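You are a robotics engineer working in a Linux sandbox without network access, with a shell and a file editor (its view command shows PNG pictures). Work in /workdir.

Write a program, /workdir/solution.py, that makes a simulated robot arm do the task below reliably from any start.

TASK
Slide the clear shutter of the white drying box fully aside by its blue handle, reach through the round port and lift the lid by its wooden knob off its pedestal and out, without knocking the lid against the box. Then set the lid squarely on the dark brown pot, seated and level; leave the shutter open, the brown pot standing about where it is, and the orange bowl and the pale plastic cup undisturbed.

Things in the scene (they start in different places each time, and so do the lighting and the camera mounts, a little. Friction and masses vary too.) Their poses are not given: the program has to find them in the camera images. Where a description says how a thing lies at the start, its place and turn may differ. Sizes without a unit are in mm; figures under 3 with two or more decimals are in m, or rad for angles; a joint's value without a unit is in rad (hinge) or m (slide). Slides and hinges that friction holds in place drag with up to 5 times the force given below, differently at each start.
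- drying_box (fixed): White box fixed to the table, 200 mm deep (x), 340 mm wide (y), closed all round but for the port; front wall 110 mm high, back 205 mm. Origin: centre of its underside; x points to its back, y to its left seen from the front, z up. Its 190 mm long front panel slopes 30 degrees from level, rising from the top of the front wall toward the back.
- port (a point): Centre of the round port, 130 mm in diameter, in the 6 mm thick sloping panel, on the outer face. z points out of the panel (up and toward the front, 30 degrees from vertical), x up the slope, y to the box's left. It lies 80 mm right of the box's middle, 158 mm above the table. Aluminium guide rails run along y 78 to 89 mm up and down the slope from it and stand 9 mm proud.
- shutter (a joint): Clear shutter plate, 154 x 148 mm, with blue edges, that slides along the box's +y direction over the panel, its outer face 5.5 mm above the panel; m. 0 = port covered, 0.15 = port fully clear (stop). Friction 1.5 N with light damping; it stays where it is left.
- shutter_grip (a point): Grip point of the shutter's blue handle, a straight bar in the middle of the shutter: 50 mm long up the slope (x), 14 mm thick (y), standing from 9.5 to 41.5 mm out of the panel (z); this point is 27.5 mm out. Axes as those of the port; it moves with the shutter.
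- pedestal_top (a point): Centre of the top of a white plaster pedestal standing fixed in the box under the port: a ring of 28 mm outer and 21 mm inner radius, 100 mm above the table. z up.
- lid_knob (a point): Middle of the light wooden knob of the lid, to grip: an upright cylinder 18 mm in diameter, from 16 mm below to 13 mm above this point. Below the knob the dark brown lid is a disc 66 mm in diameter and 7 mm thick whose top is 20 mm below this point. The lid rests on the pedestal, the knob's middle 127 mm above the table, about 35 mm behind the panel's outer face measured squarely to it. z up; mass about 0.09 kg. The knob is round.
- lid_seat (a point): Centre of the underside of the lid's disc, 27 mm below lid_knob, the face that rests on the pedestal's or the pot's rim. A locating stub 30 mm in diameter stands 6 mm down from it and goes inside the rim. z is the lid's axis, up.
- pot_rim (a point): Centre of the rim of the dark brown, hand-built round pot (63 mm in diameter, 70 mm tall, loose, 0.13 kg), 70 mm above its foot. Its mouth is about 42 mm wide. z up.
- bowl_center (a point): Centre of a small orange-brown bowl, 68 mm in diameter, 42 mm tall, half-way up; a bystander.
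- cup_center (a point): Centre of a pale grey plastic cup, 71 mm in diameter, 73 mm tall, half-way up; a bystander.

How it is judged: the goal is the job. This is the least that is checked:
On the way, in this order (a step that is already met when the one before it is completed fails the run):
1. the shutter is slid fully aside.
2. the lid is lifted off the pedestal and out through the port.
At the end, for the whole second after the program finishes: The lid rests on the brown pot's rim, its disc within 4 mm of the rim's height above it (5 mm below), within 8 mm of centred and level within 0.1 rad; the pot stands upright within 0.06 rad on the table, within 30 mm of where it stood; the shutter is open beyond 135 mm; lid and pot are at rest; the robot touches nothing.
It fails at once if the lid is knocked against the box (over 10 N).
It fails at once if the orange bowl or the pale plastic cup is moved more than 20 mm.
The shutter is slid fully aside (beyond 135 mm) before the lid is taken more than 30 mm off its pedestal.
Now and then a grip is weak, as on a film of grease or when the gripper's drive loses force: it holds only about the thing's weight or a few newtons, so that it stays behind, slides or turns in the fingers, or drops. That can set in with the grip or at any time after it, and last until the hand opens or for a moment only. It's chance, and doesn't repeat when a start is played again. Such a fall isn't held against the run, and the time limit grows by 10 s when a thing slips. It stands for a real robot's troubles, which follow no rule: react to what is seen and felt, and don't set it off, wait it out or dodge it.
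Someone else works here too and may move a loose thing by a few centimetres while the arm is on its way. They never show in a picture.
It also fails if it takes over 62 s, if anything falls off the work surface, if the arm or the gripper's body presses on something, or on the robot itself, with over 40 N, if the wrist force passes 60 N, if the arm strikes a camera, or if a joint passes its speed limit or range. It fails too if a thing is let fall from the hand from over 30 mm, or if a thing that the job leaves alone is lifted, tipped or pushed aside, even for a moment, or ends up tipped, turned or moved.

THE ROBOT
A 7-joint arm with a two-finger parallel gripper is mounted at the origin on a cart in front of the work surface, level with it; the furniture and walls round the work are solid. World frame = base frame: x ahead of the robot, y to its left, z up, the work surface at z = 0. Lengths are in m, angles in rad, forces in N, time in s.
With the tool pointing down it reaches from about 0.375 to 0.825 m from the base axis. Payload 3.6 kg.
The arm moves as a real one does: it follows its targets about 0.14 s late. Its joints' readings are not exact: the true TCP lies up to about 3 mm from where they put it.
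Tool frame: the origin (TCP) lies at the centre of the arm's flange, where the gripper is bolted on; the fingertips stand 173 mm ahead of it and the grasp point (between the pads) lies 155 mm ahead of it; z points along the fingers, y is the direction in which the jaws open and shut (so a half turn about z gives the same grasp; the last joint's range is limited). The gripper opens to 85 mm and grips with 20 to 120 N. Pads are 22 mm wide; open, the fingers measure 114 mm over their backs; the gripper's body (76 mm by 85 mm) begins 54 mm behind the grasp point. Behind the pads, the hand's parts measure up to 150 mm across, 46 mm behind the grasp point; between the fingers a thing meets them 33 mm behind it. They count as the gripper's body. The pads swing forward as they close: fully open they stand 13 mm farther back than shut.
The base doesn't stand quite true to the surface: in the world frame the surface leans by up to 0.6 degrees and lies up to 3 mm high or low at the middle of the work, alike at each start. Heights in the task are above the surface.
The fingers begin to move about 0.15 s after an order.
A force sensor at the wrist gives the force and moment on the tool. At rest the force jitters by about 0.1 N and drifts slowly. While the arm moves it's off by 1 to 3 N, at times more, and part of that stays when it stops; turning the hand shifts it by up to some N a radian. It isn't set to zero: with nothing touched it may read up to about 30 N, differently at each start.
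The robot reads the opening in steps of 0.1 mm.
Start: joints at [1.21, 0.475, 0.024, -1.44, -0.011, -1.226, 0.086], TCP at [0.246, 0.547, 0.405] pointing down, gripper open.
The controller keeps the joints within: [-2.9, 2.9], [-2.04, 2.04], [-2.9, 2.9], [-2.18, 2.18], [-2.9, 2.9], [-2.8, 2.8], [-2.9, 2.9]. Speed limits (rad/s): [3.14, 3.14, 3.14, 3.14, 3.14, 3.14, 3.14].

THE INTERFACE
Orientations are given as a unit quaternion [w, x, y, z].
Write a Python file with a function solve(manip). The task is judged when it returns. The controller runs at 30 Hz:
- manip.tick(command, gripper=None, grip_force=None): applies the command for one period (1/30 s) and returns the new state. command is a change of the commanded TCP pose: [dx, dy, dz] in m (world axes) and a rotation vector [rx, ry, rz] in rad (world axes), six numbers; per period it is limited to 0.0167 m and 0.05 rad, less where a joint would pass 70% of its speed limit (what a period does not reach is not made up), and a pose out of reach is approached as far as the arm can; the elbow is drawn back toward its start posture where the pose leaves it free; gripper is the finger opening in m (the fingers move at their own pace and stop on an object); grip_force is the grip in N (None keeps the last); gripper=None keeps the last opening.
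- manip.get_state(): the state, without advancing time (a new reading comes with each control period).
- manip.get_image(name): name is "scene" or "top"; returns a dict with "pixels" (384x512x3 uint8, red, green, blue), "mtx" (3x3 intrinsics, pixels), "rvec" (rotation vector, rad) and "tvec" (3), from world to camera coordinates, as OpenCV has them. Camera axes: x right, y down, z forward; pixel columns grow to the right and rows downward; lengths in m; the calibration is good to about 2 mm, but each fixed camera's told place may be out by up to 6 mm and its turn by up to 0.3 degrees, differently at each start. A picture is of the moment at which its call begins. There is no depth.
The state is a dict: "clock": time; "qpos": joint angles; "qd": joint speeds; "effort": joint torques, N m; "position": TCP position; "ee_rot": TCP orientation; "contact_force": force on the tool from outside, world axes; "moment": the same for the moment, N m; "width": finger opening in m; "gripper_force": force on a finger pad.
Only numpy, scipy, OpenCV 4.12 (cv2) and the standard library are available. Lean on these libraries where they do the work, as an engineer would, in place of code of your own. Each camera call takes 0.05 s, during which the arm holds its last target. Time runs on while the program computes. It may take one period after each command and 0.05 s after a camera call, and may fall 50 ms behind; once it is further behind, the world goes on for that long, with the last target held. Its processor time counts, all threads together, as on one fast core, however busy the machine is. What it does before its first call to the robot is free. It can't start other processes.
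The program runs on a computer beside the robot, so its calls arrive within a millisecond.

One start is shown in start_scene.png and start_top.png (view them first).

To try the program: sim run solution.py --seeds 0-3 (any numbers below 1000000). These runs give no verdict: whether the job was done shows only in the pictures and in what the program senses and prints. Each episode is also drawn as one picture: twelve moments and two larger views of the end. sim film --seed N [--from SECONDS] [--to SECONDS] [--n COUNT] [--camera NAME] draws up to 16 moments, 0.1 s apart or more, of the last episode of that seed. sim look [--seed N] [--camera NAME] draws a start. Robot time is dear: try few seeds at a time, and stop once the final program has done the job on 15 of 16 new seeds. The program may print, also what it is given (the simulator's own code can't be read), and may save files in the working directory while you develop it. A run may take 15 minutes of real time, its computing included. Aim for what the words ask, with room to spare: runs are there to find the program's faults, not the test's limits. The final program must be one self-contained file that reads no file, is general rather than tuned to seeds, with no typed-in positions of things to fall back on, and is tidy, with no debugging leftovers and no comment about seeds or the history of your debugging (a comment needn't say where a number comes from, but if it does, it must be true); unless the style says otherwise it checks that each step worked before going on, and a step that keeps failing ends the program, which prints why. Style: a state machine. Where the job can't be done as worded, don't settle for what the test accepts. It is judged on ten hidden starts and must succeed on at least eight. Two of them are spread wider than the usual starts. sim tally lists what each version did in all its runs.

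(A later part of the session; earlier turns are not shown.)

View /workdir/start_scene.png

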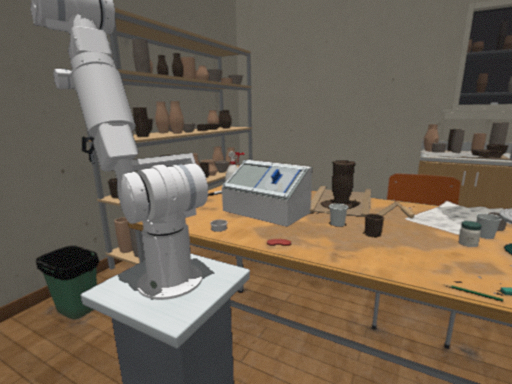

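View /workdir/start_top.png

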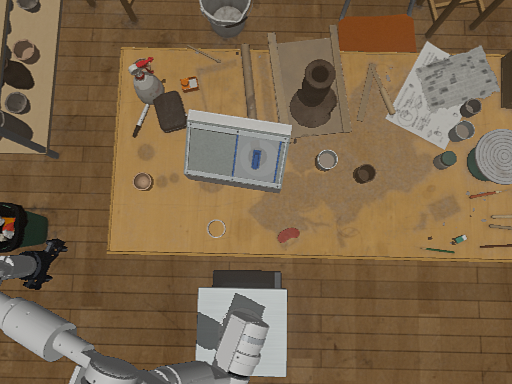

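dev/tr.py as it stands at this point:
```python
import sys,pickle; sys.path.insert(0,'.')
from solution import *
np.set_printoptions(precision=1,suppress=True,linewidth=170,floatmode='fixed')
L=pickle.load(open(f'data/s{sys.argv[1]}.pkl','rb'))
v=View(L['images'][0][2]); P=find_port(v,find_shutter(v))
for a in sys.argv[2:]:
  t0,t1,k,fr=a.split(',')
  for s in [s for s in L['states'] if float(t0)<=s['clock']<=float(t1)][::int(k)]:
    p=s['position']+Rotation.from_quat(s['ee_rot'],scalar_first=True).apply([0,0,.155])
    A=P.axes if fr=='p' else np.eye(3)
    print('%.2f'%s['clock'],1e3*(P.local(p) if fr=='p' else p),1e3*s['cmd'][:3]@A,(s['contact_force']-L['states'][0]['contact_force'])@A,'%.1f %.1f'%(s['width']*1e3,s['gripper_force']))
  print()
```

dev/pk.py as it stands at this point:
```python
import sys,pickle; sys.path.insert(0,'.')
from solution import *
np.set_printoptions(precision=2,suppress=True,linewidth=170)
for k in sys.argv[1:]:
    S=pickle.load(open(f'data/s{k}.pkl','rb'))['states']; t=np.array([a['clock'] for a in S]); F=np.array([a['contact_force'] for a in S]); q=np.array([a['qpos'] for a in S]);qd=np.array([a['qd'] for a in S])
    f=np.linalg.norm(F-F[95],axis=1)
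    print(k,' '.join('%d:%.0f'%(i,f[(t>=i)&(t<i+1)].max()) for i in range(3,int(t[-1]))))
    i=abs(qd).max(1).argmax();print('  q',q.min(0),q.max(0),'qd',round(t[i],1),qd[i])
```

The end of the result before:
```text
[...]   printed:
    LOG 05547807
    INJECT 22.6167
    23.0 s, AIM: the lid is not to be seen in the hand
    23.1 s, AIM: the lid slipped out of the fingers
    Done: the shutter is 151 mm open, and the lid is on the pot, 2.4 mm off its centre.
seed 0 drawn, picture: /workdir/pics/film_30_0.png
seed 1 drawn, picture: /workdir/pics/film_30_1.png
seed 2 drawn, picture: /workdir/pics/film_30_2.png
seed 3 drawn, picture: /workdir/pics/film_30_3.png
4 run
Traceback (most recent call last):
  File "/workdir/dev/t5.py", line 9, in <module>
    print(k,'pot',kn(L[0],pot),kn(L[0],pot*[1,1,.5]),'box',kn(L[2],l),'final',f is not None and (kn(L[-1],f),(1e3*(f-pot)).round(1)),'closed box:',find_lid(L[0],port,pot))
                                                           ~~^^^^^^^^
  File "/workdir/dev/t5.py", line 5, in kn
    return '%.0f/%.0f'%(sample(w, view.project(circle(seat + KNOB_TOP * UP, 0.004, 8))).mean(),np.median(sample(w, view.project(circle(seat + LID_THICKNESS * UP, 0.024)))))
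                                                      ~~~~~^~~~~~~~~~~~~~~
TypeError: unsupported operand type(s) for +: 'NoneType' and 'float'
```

```bash
cd /workdir; python3 dev/tr.py 1 17.8,18.8,1,w; python3 dev/tr.py 2 19.2,19.9,2,w; python3 dev/pk.py 0 1 3; python3 -m pyflakes solution.py; awk 'length>118' solution.py; cat solution.py
```

View /workdir/pics/film_30_3.png

```text
17.82 [598.9 -19.8 133.4] [0.0 0.0 0.0] [-5.5 -0.0  4.8] 16.6 41.5
17.85 [599.0 -19.8 133.5] [0.0 0.0 0.0] [-6.5 -0.2  6.1] 16.3 49.6
17.88 [599.1 -19.8 133.5] [0.0 0.0 0.0] [-4.1 -0.5  2.2] 16.3 49.0
17.92 [599.1 -19.8 133.5] [0.0 0.0 0.0] [-4.4 -0.3  2.7] 16.3 49.1
17.95 [599.1 -19.8 133.5] [0.0 0.0 0.0] [-4.8 -0.3  3.0] 16.3 49.1
17.98 [599.2 -19.8 133.5] [-0.0 -0.0  0.0] [-4.7 -0.3  2.5] 16.3 49.1
18.02 [599.2 -19.8 133.5] [0.0 0.0 0.4] [-4.7 -0.5  2.6] 16.3 49.1
18.05 [599.3 -19.8 133.5] [0.0 0.0 0.7] [-4.7 -0.4  2.7] 16.3 49.1
18.08 [599.3 -19.9 133.5] [0.0 0.0 1.1] [-4.4 -0.3  2.5] 16.3 49.0
18.12 [599.3 -19.9 133.5] [0.0 0.0 1.4] [-3.9  0.2  1.9] 16.3 49.0
18.15 [599.3 -20.0 133.5] [0.0 0.0 1.8] [-3.0  0.4  1.2] 16.3 48.9
18.18 [598.9 -20.0 133.5] [-0.0 -0.0  2.1] [-2.4 -0.5 -0.2] 16.3 48.7
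18.22 [598.0 -20.0 133.7] [-0.0 -0.0  2.5] [-3.4 -0.6 -1.9] 16.3 48.7
18.25 [597.2 -20.1 134.5] [-0.1 -0.0  2.8] [-2.9 -0.7 -1.8] 16.3 48.7
18.28 [596.3 -20.3 135.8] [-0.1 -0.0  3.2] [-3.7 -0.3 -2.2] 16.3 48.7
18.32 [595.9 -20.6 137.8] [-0.1 -0.0  3.6] [-3.5 -0.3 -2.9] 16.3 48.7
18.35 [596.0 -20.9 140.6] [-0.1 -0.0  3.9] [-3.2 -0.4 -2.1] 16.3 48.7
18.38 [596.2 -21.2 144.0] [-0.2 -0.0  3.9] [-3.4 -0.6 -1.8] 17.0 25.3
18.42 [596.4 -21.5 147.6] [-0.2 -0.0  3.9] [-3.4 -1.0 -1.9] 17.6 9.1
18.45 [596.6 -21.6 151.6] [0.0 0.0 0.0] [-4.0 -0.3 -1.4] 17.6 6.9
18.48 [596.9 -21.7 155.5] [ 0.0  0.0 -0.5] [-4.0 -0.9 -0.3] 17.6 5.5
18.52 [597.3 -21.4 158.8] [ 0.0  0.0 -1.0] [-3.5 -0.7  0.4] 17.6 2.2
18.55 [597.6 -20.8 160.9] [ 0.0  0.0 -1.6] [-3.6 -0.9  0.5] 13.9 0.0
18.58 [597.7 -19.8 161.9] [ 0.1  0.0 -2.1] [-3.5 -0.8 -0.2] 8.6 0.0
18.62 [597.7 -18.8 161.9] [0.0 0.0 0.0] [-3.3  1.8 -0.9] 3.2 0.0
18.65 [597.6 -19.1 161.8] [0.0 0.0 0.0] [-3.3 -0.9 -1.4] 0.3 0.0
18.68 [597.8 -19.7 161.9] [0.0 0.0 0.0] [-3.3 -1.1 -0.3] 0.0 0.0
18.72 [598.0 -20.1 161.9] [0.0 0.0 0.0] [-3.4 -0.9 -1.2] 0.0 0.0
18.75 [598.3 -20.3 162.1] [0.0 0.0 0.0] [-3.3 -1.0 -0.4] 1.4 0.0
18.78 [598.6 -20.5 162.1] [0.0 0.0 0.0] [-3.7 -0.7 -0.9] 5.9 0.0

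19.22 [570.7 -82.8 219.0] [0.0 0.0 3.9] [-1.6 -0.8 -0.9] 16.2 48.7
19.28 [570.6 -82.8 226.8] [0.0 0.0 3.9] [-1.5 -0.8 -0.8] 16.2 48.7
19.35 [570.6 -82.8 234.7] [0.0 0.0 3.9] [-1.8 -0.9 -1.0] 15.0 97.7
19.42 [570.6 -82.8 242.6] [0.0 0.0 3.2] [-1.7 -0.6 -1.6] 14.8 97.7
19.48 [570.7 -82.9 250.1] [0.0 0.0 2.5] [-1.9 -0.5 -1.1] 14.8 97.7
19.55 [570.7 -82.9 256.7] [0.0 0.0 1.8] [-1.4 -0.5 -0.8] 14.8 97.7
19.62 [570.6 -83.2 261.9] [0.0 0.0 1.1] [-2.0 -0.9 -0.7] 14.8 97.7
19.68 [570.4 -83.7 265.8] [0.0 0.0 0.4] [-1.6 -0.9 -0.6] 14.8 97.7
19.75 [570.4 -83.6 268.3] [-0.6 -0.5  0.0] [-1.7 -0.7 -0.4] 14.8 97.7
19.82 [570.3 -82.9 269.3] [-1.9 -1.6 -0.0] [-1.4 -0.1 -1.0] 14.8 97.7
19.88 [570.2 -83.7 270.9] [-3.1 -2.7  0.0] [-2.1  0.0 -0.8] 14.8 97.7

0 3:1 4:1 5:1 6:16 7:5 8:5 9:12 10:26 11:8 12:11 13:2 14:2 15:2 16:1 17:8 18:2 19:2 20:2 21:3 22:2 23:2 24:1 25:9 26:2 27:3 28:3 29:4 30:3 31:3 32:2 33:6 34:3
  q [ 0.16  0.16 -0.5  -2.01 -0.48 -1.23  0.08] [ 1.3   0.78  0.03 -1.44  0.1  -0.19  1.94] qd 27.4 [ 0.88 -0.05 -0.31 -0.18 -0.55 -0.06  1.16]
1 3:1 4:1 5:1 6:19 7:5 8:1 9:9 10:18 11:10 12:18 13:1 14:2 15:2 16:1 17:8 18:4 19:2 20:5 21:2 22:3 23:1 24:33 25:1 26:4 27:3 28:2 29:1 30:7 31:2 32:2 33:2 34:3 35:3 36:2 37:2 38:5 39:7
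  q [-1.07  0.16 -0.38 -2.04 -0.09 -1.23 -1.97] [ 1.21  0.59  0.18 -1.44  0.6  -0.25  0.23] qd 26.4 [ 0.87  0.   -0.04 -0.07 -0.71  0.1   1.27]
3 3:1 4:1 5:14 6:21 7:6 8:1 9:8 10:22 11:10 12:21 13:3 14:2 15:2 16:1 17:1 18:12 19:2 20:3 21:2 22:2 23:1 24:3 25:2 26:2 27:2 28:2 29:2 30:2 31:1 32:8 33:2 34:2 35:2 36:2 37:2 38:1 39:8 40:7
  q [-0.07  0.11 -0.63 -2.06 -0.56 -1.23 -0.63] [ 1.42  0.88  0.13 -1.44  0.5  -0.25  1.94] qd 20.4 [ 1.03 -0.   -0.39 -0.14 -0.8   0.06  1.57]
"""Open the drying box, take the lid out through the port and seat it on the brown pot."""
from collections import Counter
from enum import Enum
from functools import cached_property

import cv2
import numpy as np
from scipy.ndimage import map_coordinates, maximum_filter, uniform_filter1d
from scipy.optimize import least_squares
from scipy.spatial.transform import Rotation

UP = np.array([0.0, 0.0, 1.0])
LEVEL = np.array([1.0, 1.0, 0.0])
ALL_ROUND = np.array([[np.cos(a), np.sin(a)] for a in np.radians(np.arange(0, 360, 5))])
DT = 1 / 30

# Drying box, in its own frame.
SLOPE = np.radians(30)
BOX_HALF_DEPTH, BOX_HALF_WIDTH = 0.100, 0.170
BOX_FRONT_HEIGHT, BOX_HEIGHT = 0.110, 0.205
PANEL_LENGTH, PANEL_THICKNESS = 0.190, 0.006
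PORT_IN_BOX = np.array([-BOX_HALF_DEPTH + PANEL_LENGTH / 2 * np.cos(SLOPE), -0.080,
                        BOX_FRONT_HEIGHT + PANEL_LENGTH / 2 * np.sin(SLOPE)])

# Shutter and knob, in the port's frame.
SHUTTER_FACE, SHUTTER_EDGE, SHUTTER_TRAVEL = 0.0055, 0.072, 0.150
HANDLE_HALF_LENGTH, HANDLE_THICKNESS, HANDLE_GRIP = 0.025, 0.014, 0.0275
KNOB_DEPTH = 0.035

# Lid (heights above its seat), pedestal and pot.
LID_RADIUS, LID_THICKNESS, STUB_HEIGHT = 0.033, 0.007, 0.006
KNOB_DIAMETER, KNOB_MIDDLE, KNOB_TOP = 0.018, 0.027, 0.040
PEDESTAL_HEIGHT = 0.100
POT_RADIUS, POT_FOOT_RADIUS, POT_HEIGHT = 0.0315, 0.025, 0.070

# Robot.
GRASP_AHEAD, TIP_BEYOND_GRASP, PAD_HALF_WIDTH = 0.155, 0.018, 0.011
REACH = (0.30, 0.83)
# The low parts of the leaning hand, from the seat of the lid it grips; x is where the fingers point.
HAND_SHAPE = np.array([[x, y, 0.06] for x in np.linspace(-0.11, 0.01, 9) for y in np.linspace(-0.07, 0.07, 11)])

# How the job is done.
JAWS_APART = 0.042
HANDLE_GRIP_FORCE, KNOB_GRIP_FORCE, RESCUE_GRIP_FORCE = 20, 50, 100
GRIP_HEIGHT = KNOB_MIDDLE + 0.005   # of the grasp point over the lid's seat; keeps the tips off the disc
TRAVEL_HEIGHT = 0.270               # of the grasp point; a held lid clears the whole box
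HOVER_HEIGHT = 0.105                # of the lid's seat, while it is compared with the pot
STAND_OFF = 0.088                   # of the grasp point out of the panel; the tips clear the handle
BOX_CLEARANCE = 0.085               # of the grasp point beside the box
PORT_SLACK = 0.008                  # how far off the port's middle the lid may pass
TURN_SPEED = 0.7
MIN_CONTRAST = 0.05                 # in lightness, across the outline of the pot or the lid
CENTRED = 0.006
LAST_RESEAT = 47.0                  # s; any later there is no time to take the lid off and try again
SLIP_ALLOWANCE = 10.0               # s
MAX_FAILURES = 3

State = Enum("State", "SURVEY FEEL_HANDLE GRIP_HANDLE SLIDE_SHUTTER CHECK_SHUTTER LOCATE_LID GRIP_LID "
                      "LIFT_LID AIM SEAT_LID RELEASE_LID CHECK_LID RECOVER_LID DONE GIVEN_UP")

# Where to go on after a failure that names no state; the other states are simply tried again.
AFTER_FAILURE = {
    State.GRIP_HANDLE: State.CHECK_SHUTTER,
    State.SLIDE_SHUTTER: State.CHECK_SHUTTER,
    State.GRIP_LID: State.RECOVER_LID,
    State.SEAT_LID: State.AIM,
}


class StepFailed(Exception):
    """A step's check did not pass; `retry` names the state to go on from."""

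    def __init__(self, why, retry=None):
        super().__init__(why)
        self.retry = retry


def yaw_matrix(yaw):
    return Rotation.from_euler("z", yaw).as_matrix()


def circle(centre, radius, count=72):
    angle = np.linspace(0, 2 * np.pi, count, endpoint=False)
    return np.asarray(centre) + radius * np.c_[np.cos(angle), np.sin(angle), np.zeros(count)]


class Port:
    """The port's frame: x up the slope, y the way the shutter opens, z out of the panel."""

    def __init__(self, centre, yaw):
        self.centre, self.yaw = np.asarray(centre, float), yaw
        self.axes = Rotation.from_euler("yz", [-SLOPE, yaw]).as_matrix()
        self.upslope, self.left, self.out = self.axes.T

    def world(self, local):
        return self.centre + np.asarray(local) @ self.axes.T

    def local(self, world):
        return (world - self.centre) @ self.axes

    def box_point(self, in_box):
        return self.centre + (np.asarray(in_box) - PORT_IN_BOX) @ yaw_matrix(self.yaw).T

    def box_gap(self, points):
        """Level distance from the points to the box."""
        xy = ((points - self.box_point([0, 0, 0])) @ yaw_matrix(self.yaw))[..., :2]
        return np.linalg.norm(np.maximum(abs(xy) - [BOX_HALF_DEPTH, BOX_HALF_WIDTH], 0), axis=-1)


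# ---------------------------------------------------------------- vision

class View:
    """One calibrated picture."""

    def __init__(self, image):
        self.rgb = image["pixels"].astype(np.float32)
        self.mtx = np.asarray(image["mtx"], float)
        self.rot = cv2.Rodrigues(np.asarray(image["rvec"], float))[0]
        self.eye = -self.rot.T @ np.ravel(image["tvec"])

    @cached_property
    def lightness(self):
        """Low on dark brown clay; capped near the level of shaded table, so that shadows have no edges."""
        light = self.rgb @ np.float32([0.5, 0.6, -0.5])
        work = np.vstack([circle([0, 0, 0], radius, 240) for radius in (0.45, 0.55, 0.65, 0.75)])
        lit_table = np.percentile(sample(light, self.project(work[work[:, 0] > abs(work[:, 1])])), 80)
        return np.clip(light / lit_table, 0.2, 0.62)

    @cached_property
    def edges(self):
        return cv2.morphologyEx(self.rgb, cv2.MORPH_GRADIENT, np.ones((5, 5), np.uint8)).max(2)

    def project(self, points):
        p = (np.asarray(points) - self.eye) @ (self.mtx @ self.rot).T
        return p[..., :2] / p[..., 2:]

    def on_plane(self, pixels, point, normal=UP):
        rays = np.c_[pixels, np.ones(len(pixels))] @ np.linalg.inv(self.mtx @ self.rot).T
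        return self.eye + rays * ((point - self.eye) @ normal / (rays @ normal))[:, None]


def sample(field, pixels):
    return map_coordinates(field, [pixels[..., 1], pixels[..., 0]], order=1, mode="nearest")


def fit_outline(field, outline, guess, searches):
    """Fit outline(params) -> (pixels, normals) to where `field` rises fastest along the normals.

    Returns the parameters and the contrast: the rise that is found across most of the fitted outline.
    """
    params = np.array(guess, float)
    for search in searches:
        pixels, normals = outline(params)
        steps = np.arange(-search, search + 0.01, 0.125)
        line = pixels[:, None] + steps[:, None] * normals[:, None]
        half = 0.6 * normals[:, None]
        rise = sample(field, line + half) - sample(field, line - half)
        edges = line[np.arange(len(line)), rise.argmax(1)]
        weight = np.clip(rise.max(1) / max(np.median(rise.max(1)), 1e-6), 0, 1)
        params = least_squares(lambda p: weight * ((outline(p)[0] - edges) * normals).sum(1),
                               params, loss="cauchy", f_scale=search / 3, x_scale=0.003, max_nfev=8).x
    pixels, normals = outline(params)
    return params, np.percentile(sample(field, pixels + normals) - sample(field, pixels - normals), 30)


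def blue_mask(view):
    red, green, blue = view.rgb.transpose(2, 0, 1)
    return ((blue > 1.35 * red + 8) & (blue > 1.15 * green) & (blue > 45)).astype(np.uint8)


def find_shutter(view):
    """The shutter's frame, from its blue handle flanked by its two blue edges."""
    mask = blue_mask(view)
    pixels = np.argwhere(mask)[:, ::-1]
    thick = cv2.morphologyEx(mask, cv2.MORPH_OPEN, np.ones((3, 3), np.uint8))
    grip_height = PORT_IN_BOX[2] + HANDLE_GRIP * np.cos(SLOPE)
    best, best_votes = None, 15
    for handle in view.on_plane(cv2.connectedComponentsWithStats(thick)[3][1:], grip_height * UP):
        for yaw in np.radians(np.arange(-60, 60.5, 1.0)):
            frame = Port(handle, yaw)
            frame.centre = handle - HANDLE_GRIP * frame.out
            x, y, _ = frame.local(view.on_plane(pixels, frame.world([0, 0, SHUTTER_FACE]), frame.out)).T
            sides = [y[(abs(x) < 0.085) & (abs(y - edge) < 0.015)] for edge in (-SHUTTER_EDGE, SHUTTER_EDGE)]
            if min(map(len, sides)) > best_votes:
                votes = min(np.exp(-((s - np.median(s)) / 0.004) ** 2).sum() for s in sides)
                if votes > best_votes:
                    frame.centre += frame.left * np.mean([s.mean() for s in sides])
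                    best, best_votes = frame, votes
    if best is None:
        raise StepFailed("the shutter is not to be seen")
    return best


def find_port(view, guess):
    """The port's frame, from the back and side edges of the box's top."""
    along = np.linspace(0.05, 0.95, 30)[:, None]
    back = np.array([BOX_HALF_DEPTH, -BOX_HALF_WIDTH, BOX_HEIGHT]) + along * [0, 2 * BOX_HALF_WIDTH, 0]
    side = (np.array([-BOX_HALF_DEPTH, BOX_HALF_WIDTH, BOX_FRONT_HEIGHT])
            + along * PANEL_LENGTH * np.array([np.cos(SLOPE), 0, np.sin(SLOPE)]))
    points = np.vstack([back, side, side * [1, -1, 1]])
    outward = np.repeat([[1, 0, 0], [0, 1, 0], [0, -1, 0]], len(along), axis=0)

    def outline(p):
        port = Port([p[0], p[1], PORT_IN_BOX[2]], p[2])
        pixels = view.project(port.box_point(points))
        normals = view.project(port.box_point(points + 0.001 * outward)) - pixels
        return pixels, normals / np.linalg.norm(normals, axis=1, keepdims=True)

    red, _, blue = view.rgb.transpose(2, 0, 1)
    warmth = (red - blue) / (red + blue + 10)
    p, contrast = fit_outline(warmth, outline, [*guess.centre[:2], guess.yaw], (14, 7, 4))
    if contrast < 0.04:
        raise StepFailed("the box's outline does not fit the picture")
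    return Port([p[0], p[1], PORT_IN_BOX[2]], p[2])


def shutter_opening(view, port):
    """How far the shutter is open, from its trailing blue edge."""
    pixels = np.argwhere(blue_mask(view))[:, ::-1]
    x, y, _ = port.local(view.on_plane(pixels, port.world([0, 0, SHUTTER_FACE]), port.out)).T
    y = np.sort(y[(abs(x) < 0.085) & (y > -0.09) & (y < 0.25)])
    if len(y) < 20:
        raise StepFailed("the shutter's edge is not to be seen")
    return np.median(y[abs(y - y[8]) < 0.007]) + SHUTTER_EDGE


def round_outline(view, rings, normals):
    """Outline function, over (x, y), of an upright convex body given as (height, radius) rings."""
    body = np.vstack([circle(height * UP, radius) for height, radius in rings])

    def outline(p):
        pixels = view.project(body + [p[0], p[1], 0])
        return pixels[(normals @ pixels.T).argmax(1)], normals
    return outline


def dark_spots(view, height, count=6):
    """Places within reach where something dark, the size of the pot or the lid, may be."""
    cell = 0.004
    x, y = np.meshgrid(np.arange(0.2, 0.9, cell), np.arange(-0.85, 0.85, cell))
    plan = sample(view.rgb[..., 0], view.project(np.dstack([x, y, np.full_like(x, height)])))
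    plan = cv2.morphologyEx(plan, cv2.MORPH_OPEN, np.ones((7, 7), np.uint8))  # wipes out the light knob
    inner, outer = (cv2.GaussianBlur(plan, (0, 0), sigma / cell) for sigma in (0.016, 0.032))
    score = (outer - inner) / (outer + 30)
    radius = np.hypot(x, y)
    peaks = (score == maximum_filter(score, 9)) & (radius > REACH[0]) & (radius < REACH[1])
    return np.c_[x[peaks], y[peaks]][np.argsort(-score[peaks])[:count]]


def has_knob(view, seat):
    """Whether light wood shows where the knob of a lid on `seat` would be."""
< truncated lines 301-427 >
...lf.force)
            if (forces[max(index - 10, 0)] - self.force) @ travel > bump * np.linalg.norm(travel):
                for back in poses[max(index - 10, 0):index][::-2]:
                    self.step(*back)
                raise StepFailed("the hand bumped into something")
            if unless and unless():
                return False
        return True

    def settle(self, tolerance=0.0015):
        """Wait until the arm is on its target; if it rests beside it, make up the difference."""
        point, rot = self.target, self.target_rot
        self.hold(0.2)
        trail = []
        for _ in range(round(1.4 / DT)):
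            self.step()
            trail.append(self.point)
            if np.linalg.norm(point - self.point) < tolerance:
                return
            if len(trail) >= 12 and np.ptp(trail[-12:], axis=0).max() < 0.0005:
                self.target, self.target_rot = self.point, self.rot
                self.move(point, rot=rot, speed=0.1, ramp=0.15)
                trail = []
        if np.linalg.norm(point - self.point) > 0.008:
            raise StepFailed("the arm does not reach its target")

    def feel(self, direction, distance, speed, limit=2.5):
        """Creep along `direction` until something stops the hand; returns where, or None."""
        rest = self.hold(0.2)
        for _ in range(int(distance / speed / DT)):
            before = self.point
            self.step(self.target + direction * speed * DT)
            push = (rest - self.force) @ direction
            slowed = (self.point - before) @ direction < 0.6 * speed * DT
            if push > (limit if slowed else 2 * limit):
                touch = self.point
                self.step(self.target + direction * ((touch - self.target) @ direction))
                return touch
        return None

    def drag(self, direction, distance, give, rest):
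        """Drag what is held about `distance` to its stop and let go; returns where it stopped.

        The hand yields along `give` to any wrist force beyond the unloaded reading `rest`.
        """
        trail, loads, speed = [self.point @ direction], [0.0], 0.0
        while (left := trail[0] + distance - self.target @ direction) > -0.03:
            speed = min(speed + 0.004, np.clip(3 * left, 0.025, 0.11))
            ease = np.clip(0.000012 * (self.force - rest) @ give, -0.0003, 0.0003)
            self.step(self.target + direction * speed * DT + give * ease)
            trail.append(self.point @ direction)
            loads.append((rest - self.force) @ direction)
            if loads[-1] > 25:
                break
            if len(trail) > 25:
                pressing = trail[-1] - trail[-3] < 0.0003 and loads[-1] - loads[-6] > 4
                if pressing or trail[-1] - trail[-7] < 0.0004:
                    break
        stop = self.point
        self.step(gripper=JAWS_APART)
        self.hold(0.1)
        self.move(self.target + direction * ((stop - self.target) @ direction), ramp=0.15, bump=np.inf)
        return stop

    def set_jaws(self, opening, force=None):
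        """Order an opening and wait until the fingers stand."""
        self.holding = False
        self.step(gripper=opening, grip_force=force)
        widths = []
        while len(widths) < 10 or (np.ptp(widths[-4:]) > 0.00025 and len(widths) < 60):
            self.step()
            widths.append(self.width)


# ---------------------------------------------------------------- the job

class Job:
    """The state machine: one method per state, which returns the next state or raises StepFailed.

    `port`, `pot` and `lid` are where the camera puts things; adding `offset`, which is found by
    touch, gives where the arm has to go for them.
    """

    def __init__(self, manip):
        self.manip = manip
        self.arm = Arm(manip)
        self.home = self.arm.point
        self.failures = Counter()
        self.overview = self.port = self.pot = self.lid = None
        self.opening = 0.0
        self.offset = np.zeros(3)
        self.unloaded = None        # wrist force just before the handle is gripped
        self.hang = GRIP_HEIGHT     # of the held lid's seat below the grasp point
        self.seated = None          # grasp point at which the held lid sits on the pot

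    def run(self):
        state, failures = State.SURVEY, self.failures
        while state not in (State.DONE, State.GIVEN_UP):
            try:
                state = getattr(self, state.name.lower())()
            except StepFailed as failure:
                failures[state] += 1
                print(f"{self.arm.state['clock']:.1f} s, {state.name}: {failure}")
                retry = failure.retry or AFTER_FAILURE.get(state, state)
                state = retry if failures[state] < MAX_FAILURES else State.GIVEN_UP
                if state is State.GIVEN_UP:
                    print(f"Giving up, with no tries or no time left: {failure}.")

    def look(self):
        return View(self.manip.get_image("top"))

    def at_port(self, x, y, z):
        return self.port.world([x, y, z]) + self.offset

    def withdraw(self):
        """Raise the empty hand clear of the box, or up and back from a thing on the table."""
        arm, port = self.arm, self.port
        if port.box_gap(arm.target) == 0:
            out = port.local(arm.target - self.offset)[2]
            backed = max(out, HANDLE_GRIP)
            corner = arm.target + (backed - out) * port.out
            rise = (STAND_OFF - backed) / np.cos(SLOPE)
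            if rise > 0.002:
                arm.move(corner, corner + rise * UP, speed=0.2)
        elif arm.target[2] < 0.17:
            corner = np.r_[arm.target[:2], max(arm.target[2], 0.15)]
            arm.move(corner, corner + 0.035 * UP - 0.14 * arm.target_rot.apply(UP) * LEVEL, speed=0.2)

    def let_go(self):
        self.arm.set_jaws(JAWS_APART)
        self.withdraw()
        self.arm.hold(0.2)

    def travel(self, goal, yaw, speed=0.35):
        """Go to `goal`, over the box if it is in the way."""
        start = self.arm.target
        height = max(start[2], goal[2])
        if self.port.box_gap(np.linspace(start, goal, 20)).min() < BOX_CLEARANCE:
            height = TRAVEL_HEIGHT
        self.arm.move(np.r_[start[:2], height], np.r_[goal[:2], height], goal, rot=hand_rotation(yaw), speed=speed)

    def pot_yaw(self):
        """Leans the hand sideways, away from the box: it stays in reach and leaves the lid in view."""
        side = np.sign(self.port.local(self.pot)[1] + PORT_IN_BOX[1])
        return np.arctan2(self.pot[1], self.pot[0]) - side * np.radians(72)

    def grip_yaw(self):
        """The direction from which the hand has most room to take the lid."""
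        if self.port.box_gap(self.lid) == 0:
            return self.port.yaw
        if self.lid[2] == POT_HEIGHT:
            return self.pot_yaw()

        def cost(yaw):
            hand = self.lid + HAND_SHAPE @ yaw_matrix(yaw).T
            wrist = np.linalg.norm((self.lid - 0.13 * heading(yaw))[:2])
            crowding = np.maximum(0.015 - self.port.box_gap(hand), 0).sum() + max(0.40 - wrist, 0)
            return clutter(self.overview, hand) + 1000 * crowding
        return min(np.arctan2(self.lid[1], self.lid[0]) + np.radians(np.arange(-90, 91, 15)), key=cost)

    def survey(self):
        self.overview = view = self.look()
        self.port = find_port(view, find_shutter(view))
        self.opening = shutter_opening(view, self.port)
        self.pot = find_pot(view)
        return State.FEEL_HANDLE

    def feel_handle(self):
        """Touch the shutter's face and the handle's upper end to learn the camera's error."""
        arm, port = self.arm, self.port
        beside, on_face = HANDLE_HALF_LENGTH + PAD_HALF_WIDTH, SHUTTER_FACE + TIP_BEYOND_GRASP
        self.withdraw()
        arm.step(gripper=0.006, grip_force=HANDLE_GRIP_FORCE)
        self.travel(self.at_port(beside + 0.016, self.opening, STAND_OFF), port.yaw, speed=0.4)
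        arm.settle()
        arm.move(self.at_port(beside + 0.016, self.opening, on_face + 0.012), speed=0.15, bump=10)
        face = arm.feel(-port.out, 0.028, 0.010)
        if face is None:
            raise StepFailed("the shutter's face was not felt")
        arm.move(arm.target + 0.012 * port.out, speed=0.1, ramp=0.15)
        end = arm.feel(-port.upslope, 0.036, 0.018)
        if end is None:
            raise StepFailed("the handle was not felt")
        arm.move(arm.target + 0.004 * port.upslope, speed=0.1, ramp=0.15)
        self.offset = port.axes @ [port.local(end)[0] - beside, 0, port.local(face)[2] - on_face]
        return State.GRIP_HANDLE

    def grip_handle(self):
        arm = self.arm
        arm.set_jaws(JAWS_APART)
        if self.port.local(arm.target)[2] > STAND_OFF - 0.02:
            arm.move(self.at_port(0, self.opening, STAND_OFF), speed=0.2)
        arm.move(self.at_port(0, self.opening, HANDLE_GRIP + 0.006), speed=0.12, bump=10)
        arm.settle()
        self.unloaded = arm.force
        arm.set_jaws(0.0, HANDLE_GRIP_FORCE)
        if abs(arm.width - HANDLE_THICKNESS) > 0.005:
            raise StepFailed("the handle is not between the fingers")
        return State.SLIDE_SHUTTER

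    def slide_shutter(self):
        port = self.port
        stop = self.arm.drag(port.left, SHUTTER_TRAVEL - self.opening, port.out, self.unloaded)
        error = port.local(stop - self.offset)[1] - SHUTTER_TRAVEL
        if abs(error) > 0.02:
            raise StepFailed("the shutter's stop was not felt where it should be")
        self.offset = self.offset + error * port.left
        return State.CHECK_SHUTTER

    def check_shutter(self):
        self.let_go()
        self.opening = shutter_opening(self.look(), self.port)
        if self.opening < SHUTTER_TRAVEL - 0.007:
            raise StepFailed(f"the shutter is only {self.opening * 1000:.0f} mm open", State.GRIP_HANDLE)
        return State.LOCATE_LID

    def locate_lid(self):
        self.lid = find_lid(self.look(), self.port, self.pot)
        if self.lid is None:
            self.travel(self.home, np.arctan2(self.home[1], self.home[0]))
            self.arm.hold(0.2)
            self.lid = find_lid(self.look(), self.port, self.pot)
        if self.lid is None:
            raise StepFailed("the lid is nowhere to be seen standing knob up")
        return State.GRIP_LID

    def grip_lid(self):
        arm, yaw = self.arm, self.grip_yaw()
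        grasp = self.lid + self.offset + GRIP_HEIGHT * UP
        ready = grasp - 0.06 * hand_rotation(yaw).apply(UP)
        self.travel(ready + 0.04 * UP, yaw, speed=0.28)
        arm.settle(0.004)
        arm.move(ready, speed=0.2, ramp=0.2, bump=8)
        arm.move(grasp, speed=0.07, bump=8)
        arm.settle()
        arm.set_jaws(0.0, KNOB_GRIP_FORCE)
        if abs(arm.width - KNOB_DIAMETER) > 0.005:
            raise StepFailed("the knob is not between the fingers")
        arm.holding, self.hang = True, GRIP_HEIGHT
        return State.LIFT_LID

    def lift_lid(self):
        """Straight up off what it stands on; in the box, edging toward the middle of the port."""
        arm, start = self.arm, self.arm.target
        path = [np.r_[start[:2], HOVER_HEIGHT + self.hang]]
        if self.port.box_gap(self.lid) == 0:
            middle = self.at_port(0, 0, -PANEL_THICKNESS) * LEVEL
            aside = start * LEVEL - middle
            way_out = middle + aside * PORT_SLACK / max(np.linalg.norm(aside), PORT_SLACK)
            path = [start + 0.02 * UP, way_out + (start[2] + 0.05) * UP, way_out + TRAVEL_HEIGHT * UP]
        if not arm.move(*path, speed=0.12, unless=lambda: arm.grip_is_weak and arm.point[2] < start[2] + 0.02):
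            arm.move(start, speed=0.08, ramp=0.1)
            arm.hold(0.2)
            raise StepFailed("the grip went weak, so the lid was set back", State.RECOVER_LID)
        return State.AIM

    def aim(self):
        """Hold the lid over bare table beside the pot, and measure the two in one picture."""
        arm, yaw = self.arm, self.pot_yaw()

        def cost(seat):
            area = np.vstack([circle(seat * [1, 1, z], r, 24) for r in (0.02, 0.035, 0.05) for z in (0, 1)])
            crowding = max(BOX_CLEARANCE - self.port.box_gap(seat), 0) + max(0.40 - np.linalg.norm(seat[:2]), 0)
            return clutter(self.overview, area) + 1000 * crowding
        apart = 0.095 + 0.025 * self.failures[State.AIM]  # farther off if the lid may have hidden the pot
        spots = [np.r_[self.pot[:2], HOVER_HEIGHT] - apart * heading(yaw + turn)
                 for turn in np.radians([-90, -65, -40, 0, 40, 65, 90])]
        self.travel(min(spots, key=cost) + self.offset + self.hang * UP, yaw, speed=0.24)
        arm.settle()
        view = self.look()
        before, self.pot = self.pot, find_pot(view)
        if np.linalg.norm(self.pot - before) > 0.012:
            raise StepFailed("the pot has been moved")
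        seat = fit_lid(view, arm.point - self.offset - self.hang * UP, ignore=arm.state["position"])
        if seat is None:
            raise StepFailed("the lid is not to be seen in the hand")
        self.seated = arm.point + self.pot - seat
        return State.SEAT_LID

    def seat_lid(self):
        arm = self.arm
        over = np.r_[self.seated[:2], arm.target[2]]
        arm.move(over, self.seated + 0.02 * UP, speed=0.12, bump=7)
        arm.settle()
        touch = arm.feel(-UP, 0.034, 0.014)
        if touch is None:
            arm.move(over, speed=0.1)
            raise StepFailed("the pot's rim was not felt")
        early = touch[2] - self.seated[2]
        if early > 0.005:
            self.hang += early
            arm.move(over + early * UP, speed=0.1)
            raise StepFailed("the lid touched too early: it hangs lower, or its stub met the rim")
        return State.RELEASE_LID

    def release_lid(self):
        self.let_go()
        return State.CHECK_LID

    def check_lid(self):
        view = self.look()
        seat = fit_lid(view, self.pot, ignore=self.pot * LEVEL)
        if seat is None or not has_knob(view, seat) or np.linalg.norm(seat - self.pot) > CENTRED:
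            in_time = self.arm.state["clock"] < LAST_RESEAT + SLIP_ALLOWANCE * self.arm.slipped
            raise StepFailed("the lid does not sit squarely on the pot",
                             State.LOCATE_LID if in_time else State.GIVEN_UP)
        print(f"Done: the shutter is {self.opening * 1000:.0f} mm open, and the lid is on the pot, "
              f"{np.linalg.norm(seat - self.pot) * 1000:.1f} mm off its centre.")
        return State.DONE

    def recover_lid(self):
        """Open the hand and take it out of the camera's way."""
        self.let_go()
        if self.port.box_gap(self.arm.target) == 0:
            self.travel(np.r_[self.at_port(0, SHUTTER_TRAVEL, 0)[:2], TRAVEL_HEIGHT], self.port.yaw)
            self.arm.hold(0.2)
        return State.LOCATE_LID


def solve(manip):
    Job(manip).run()
```

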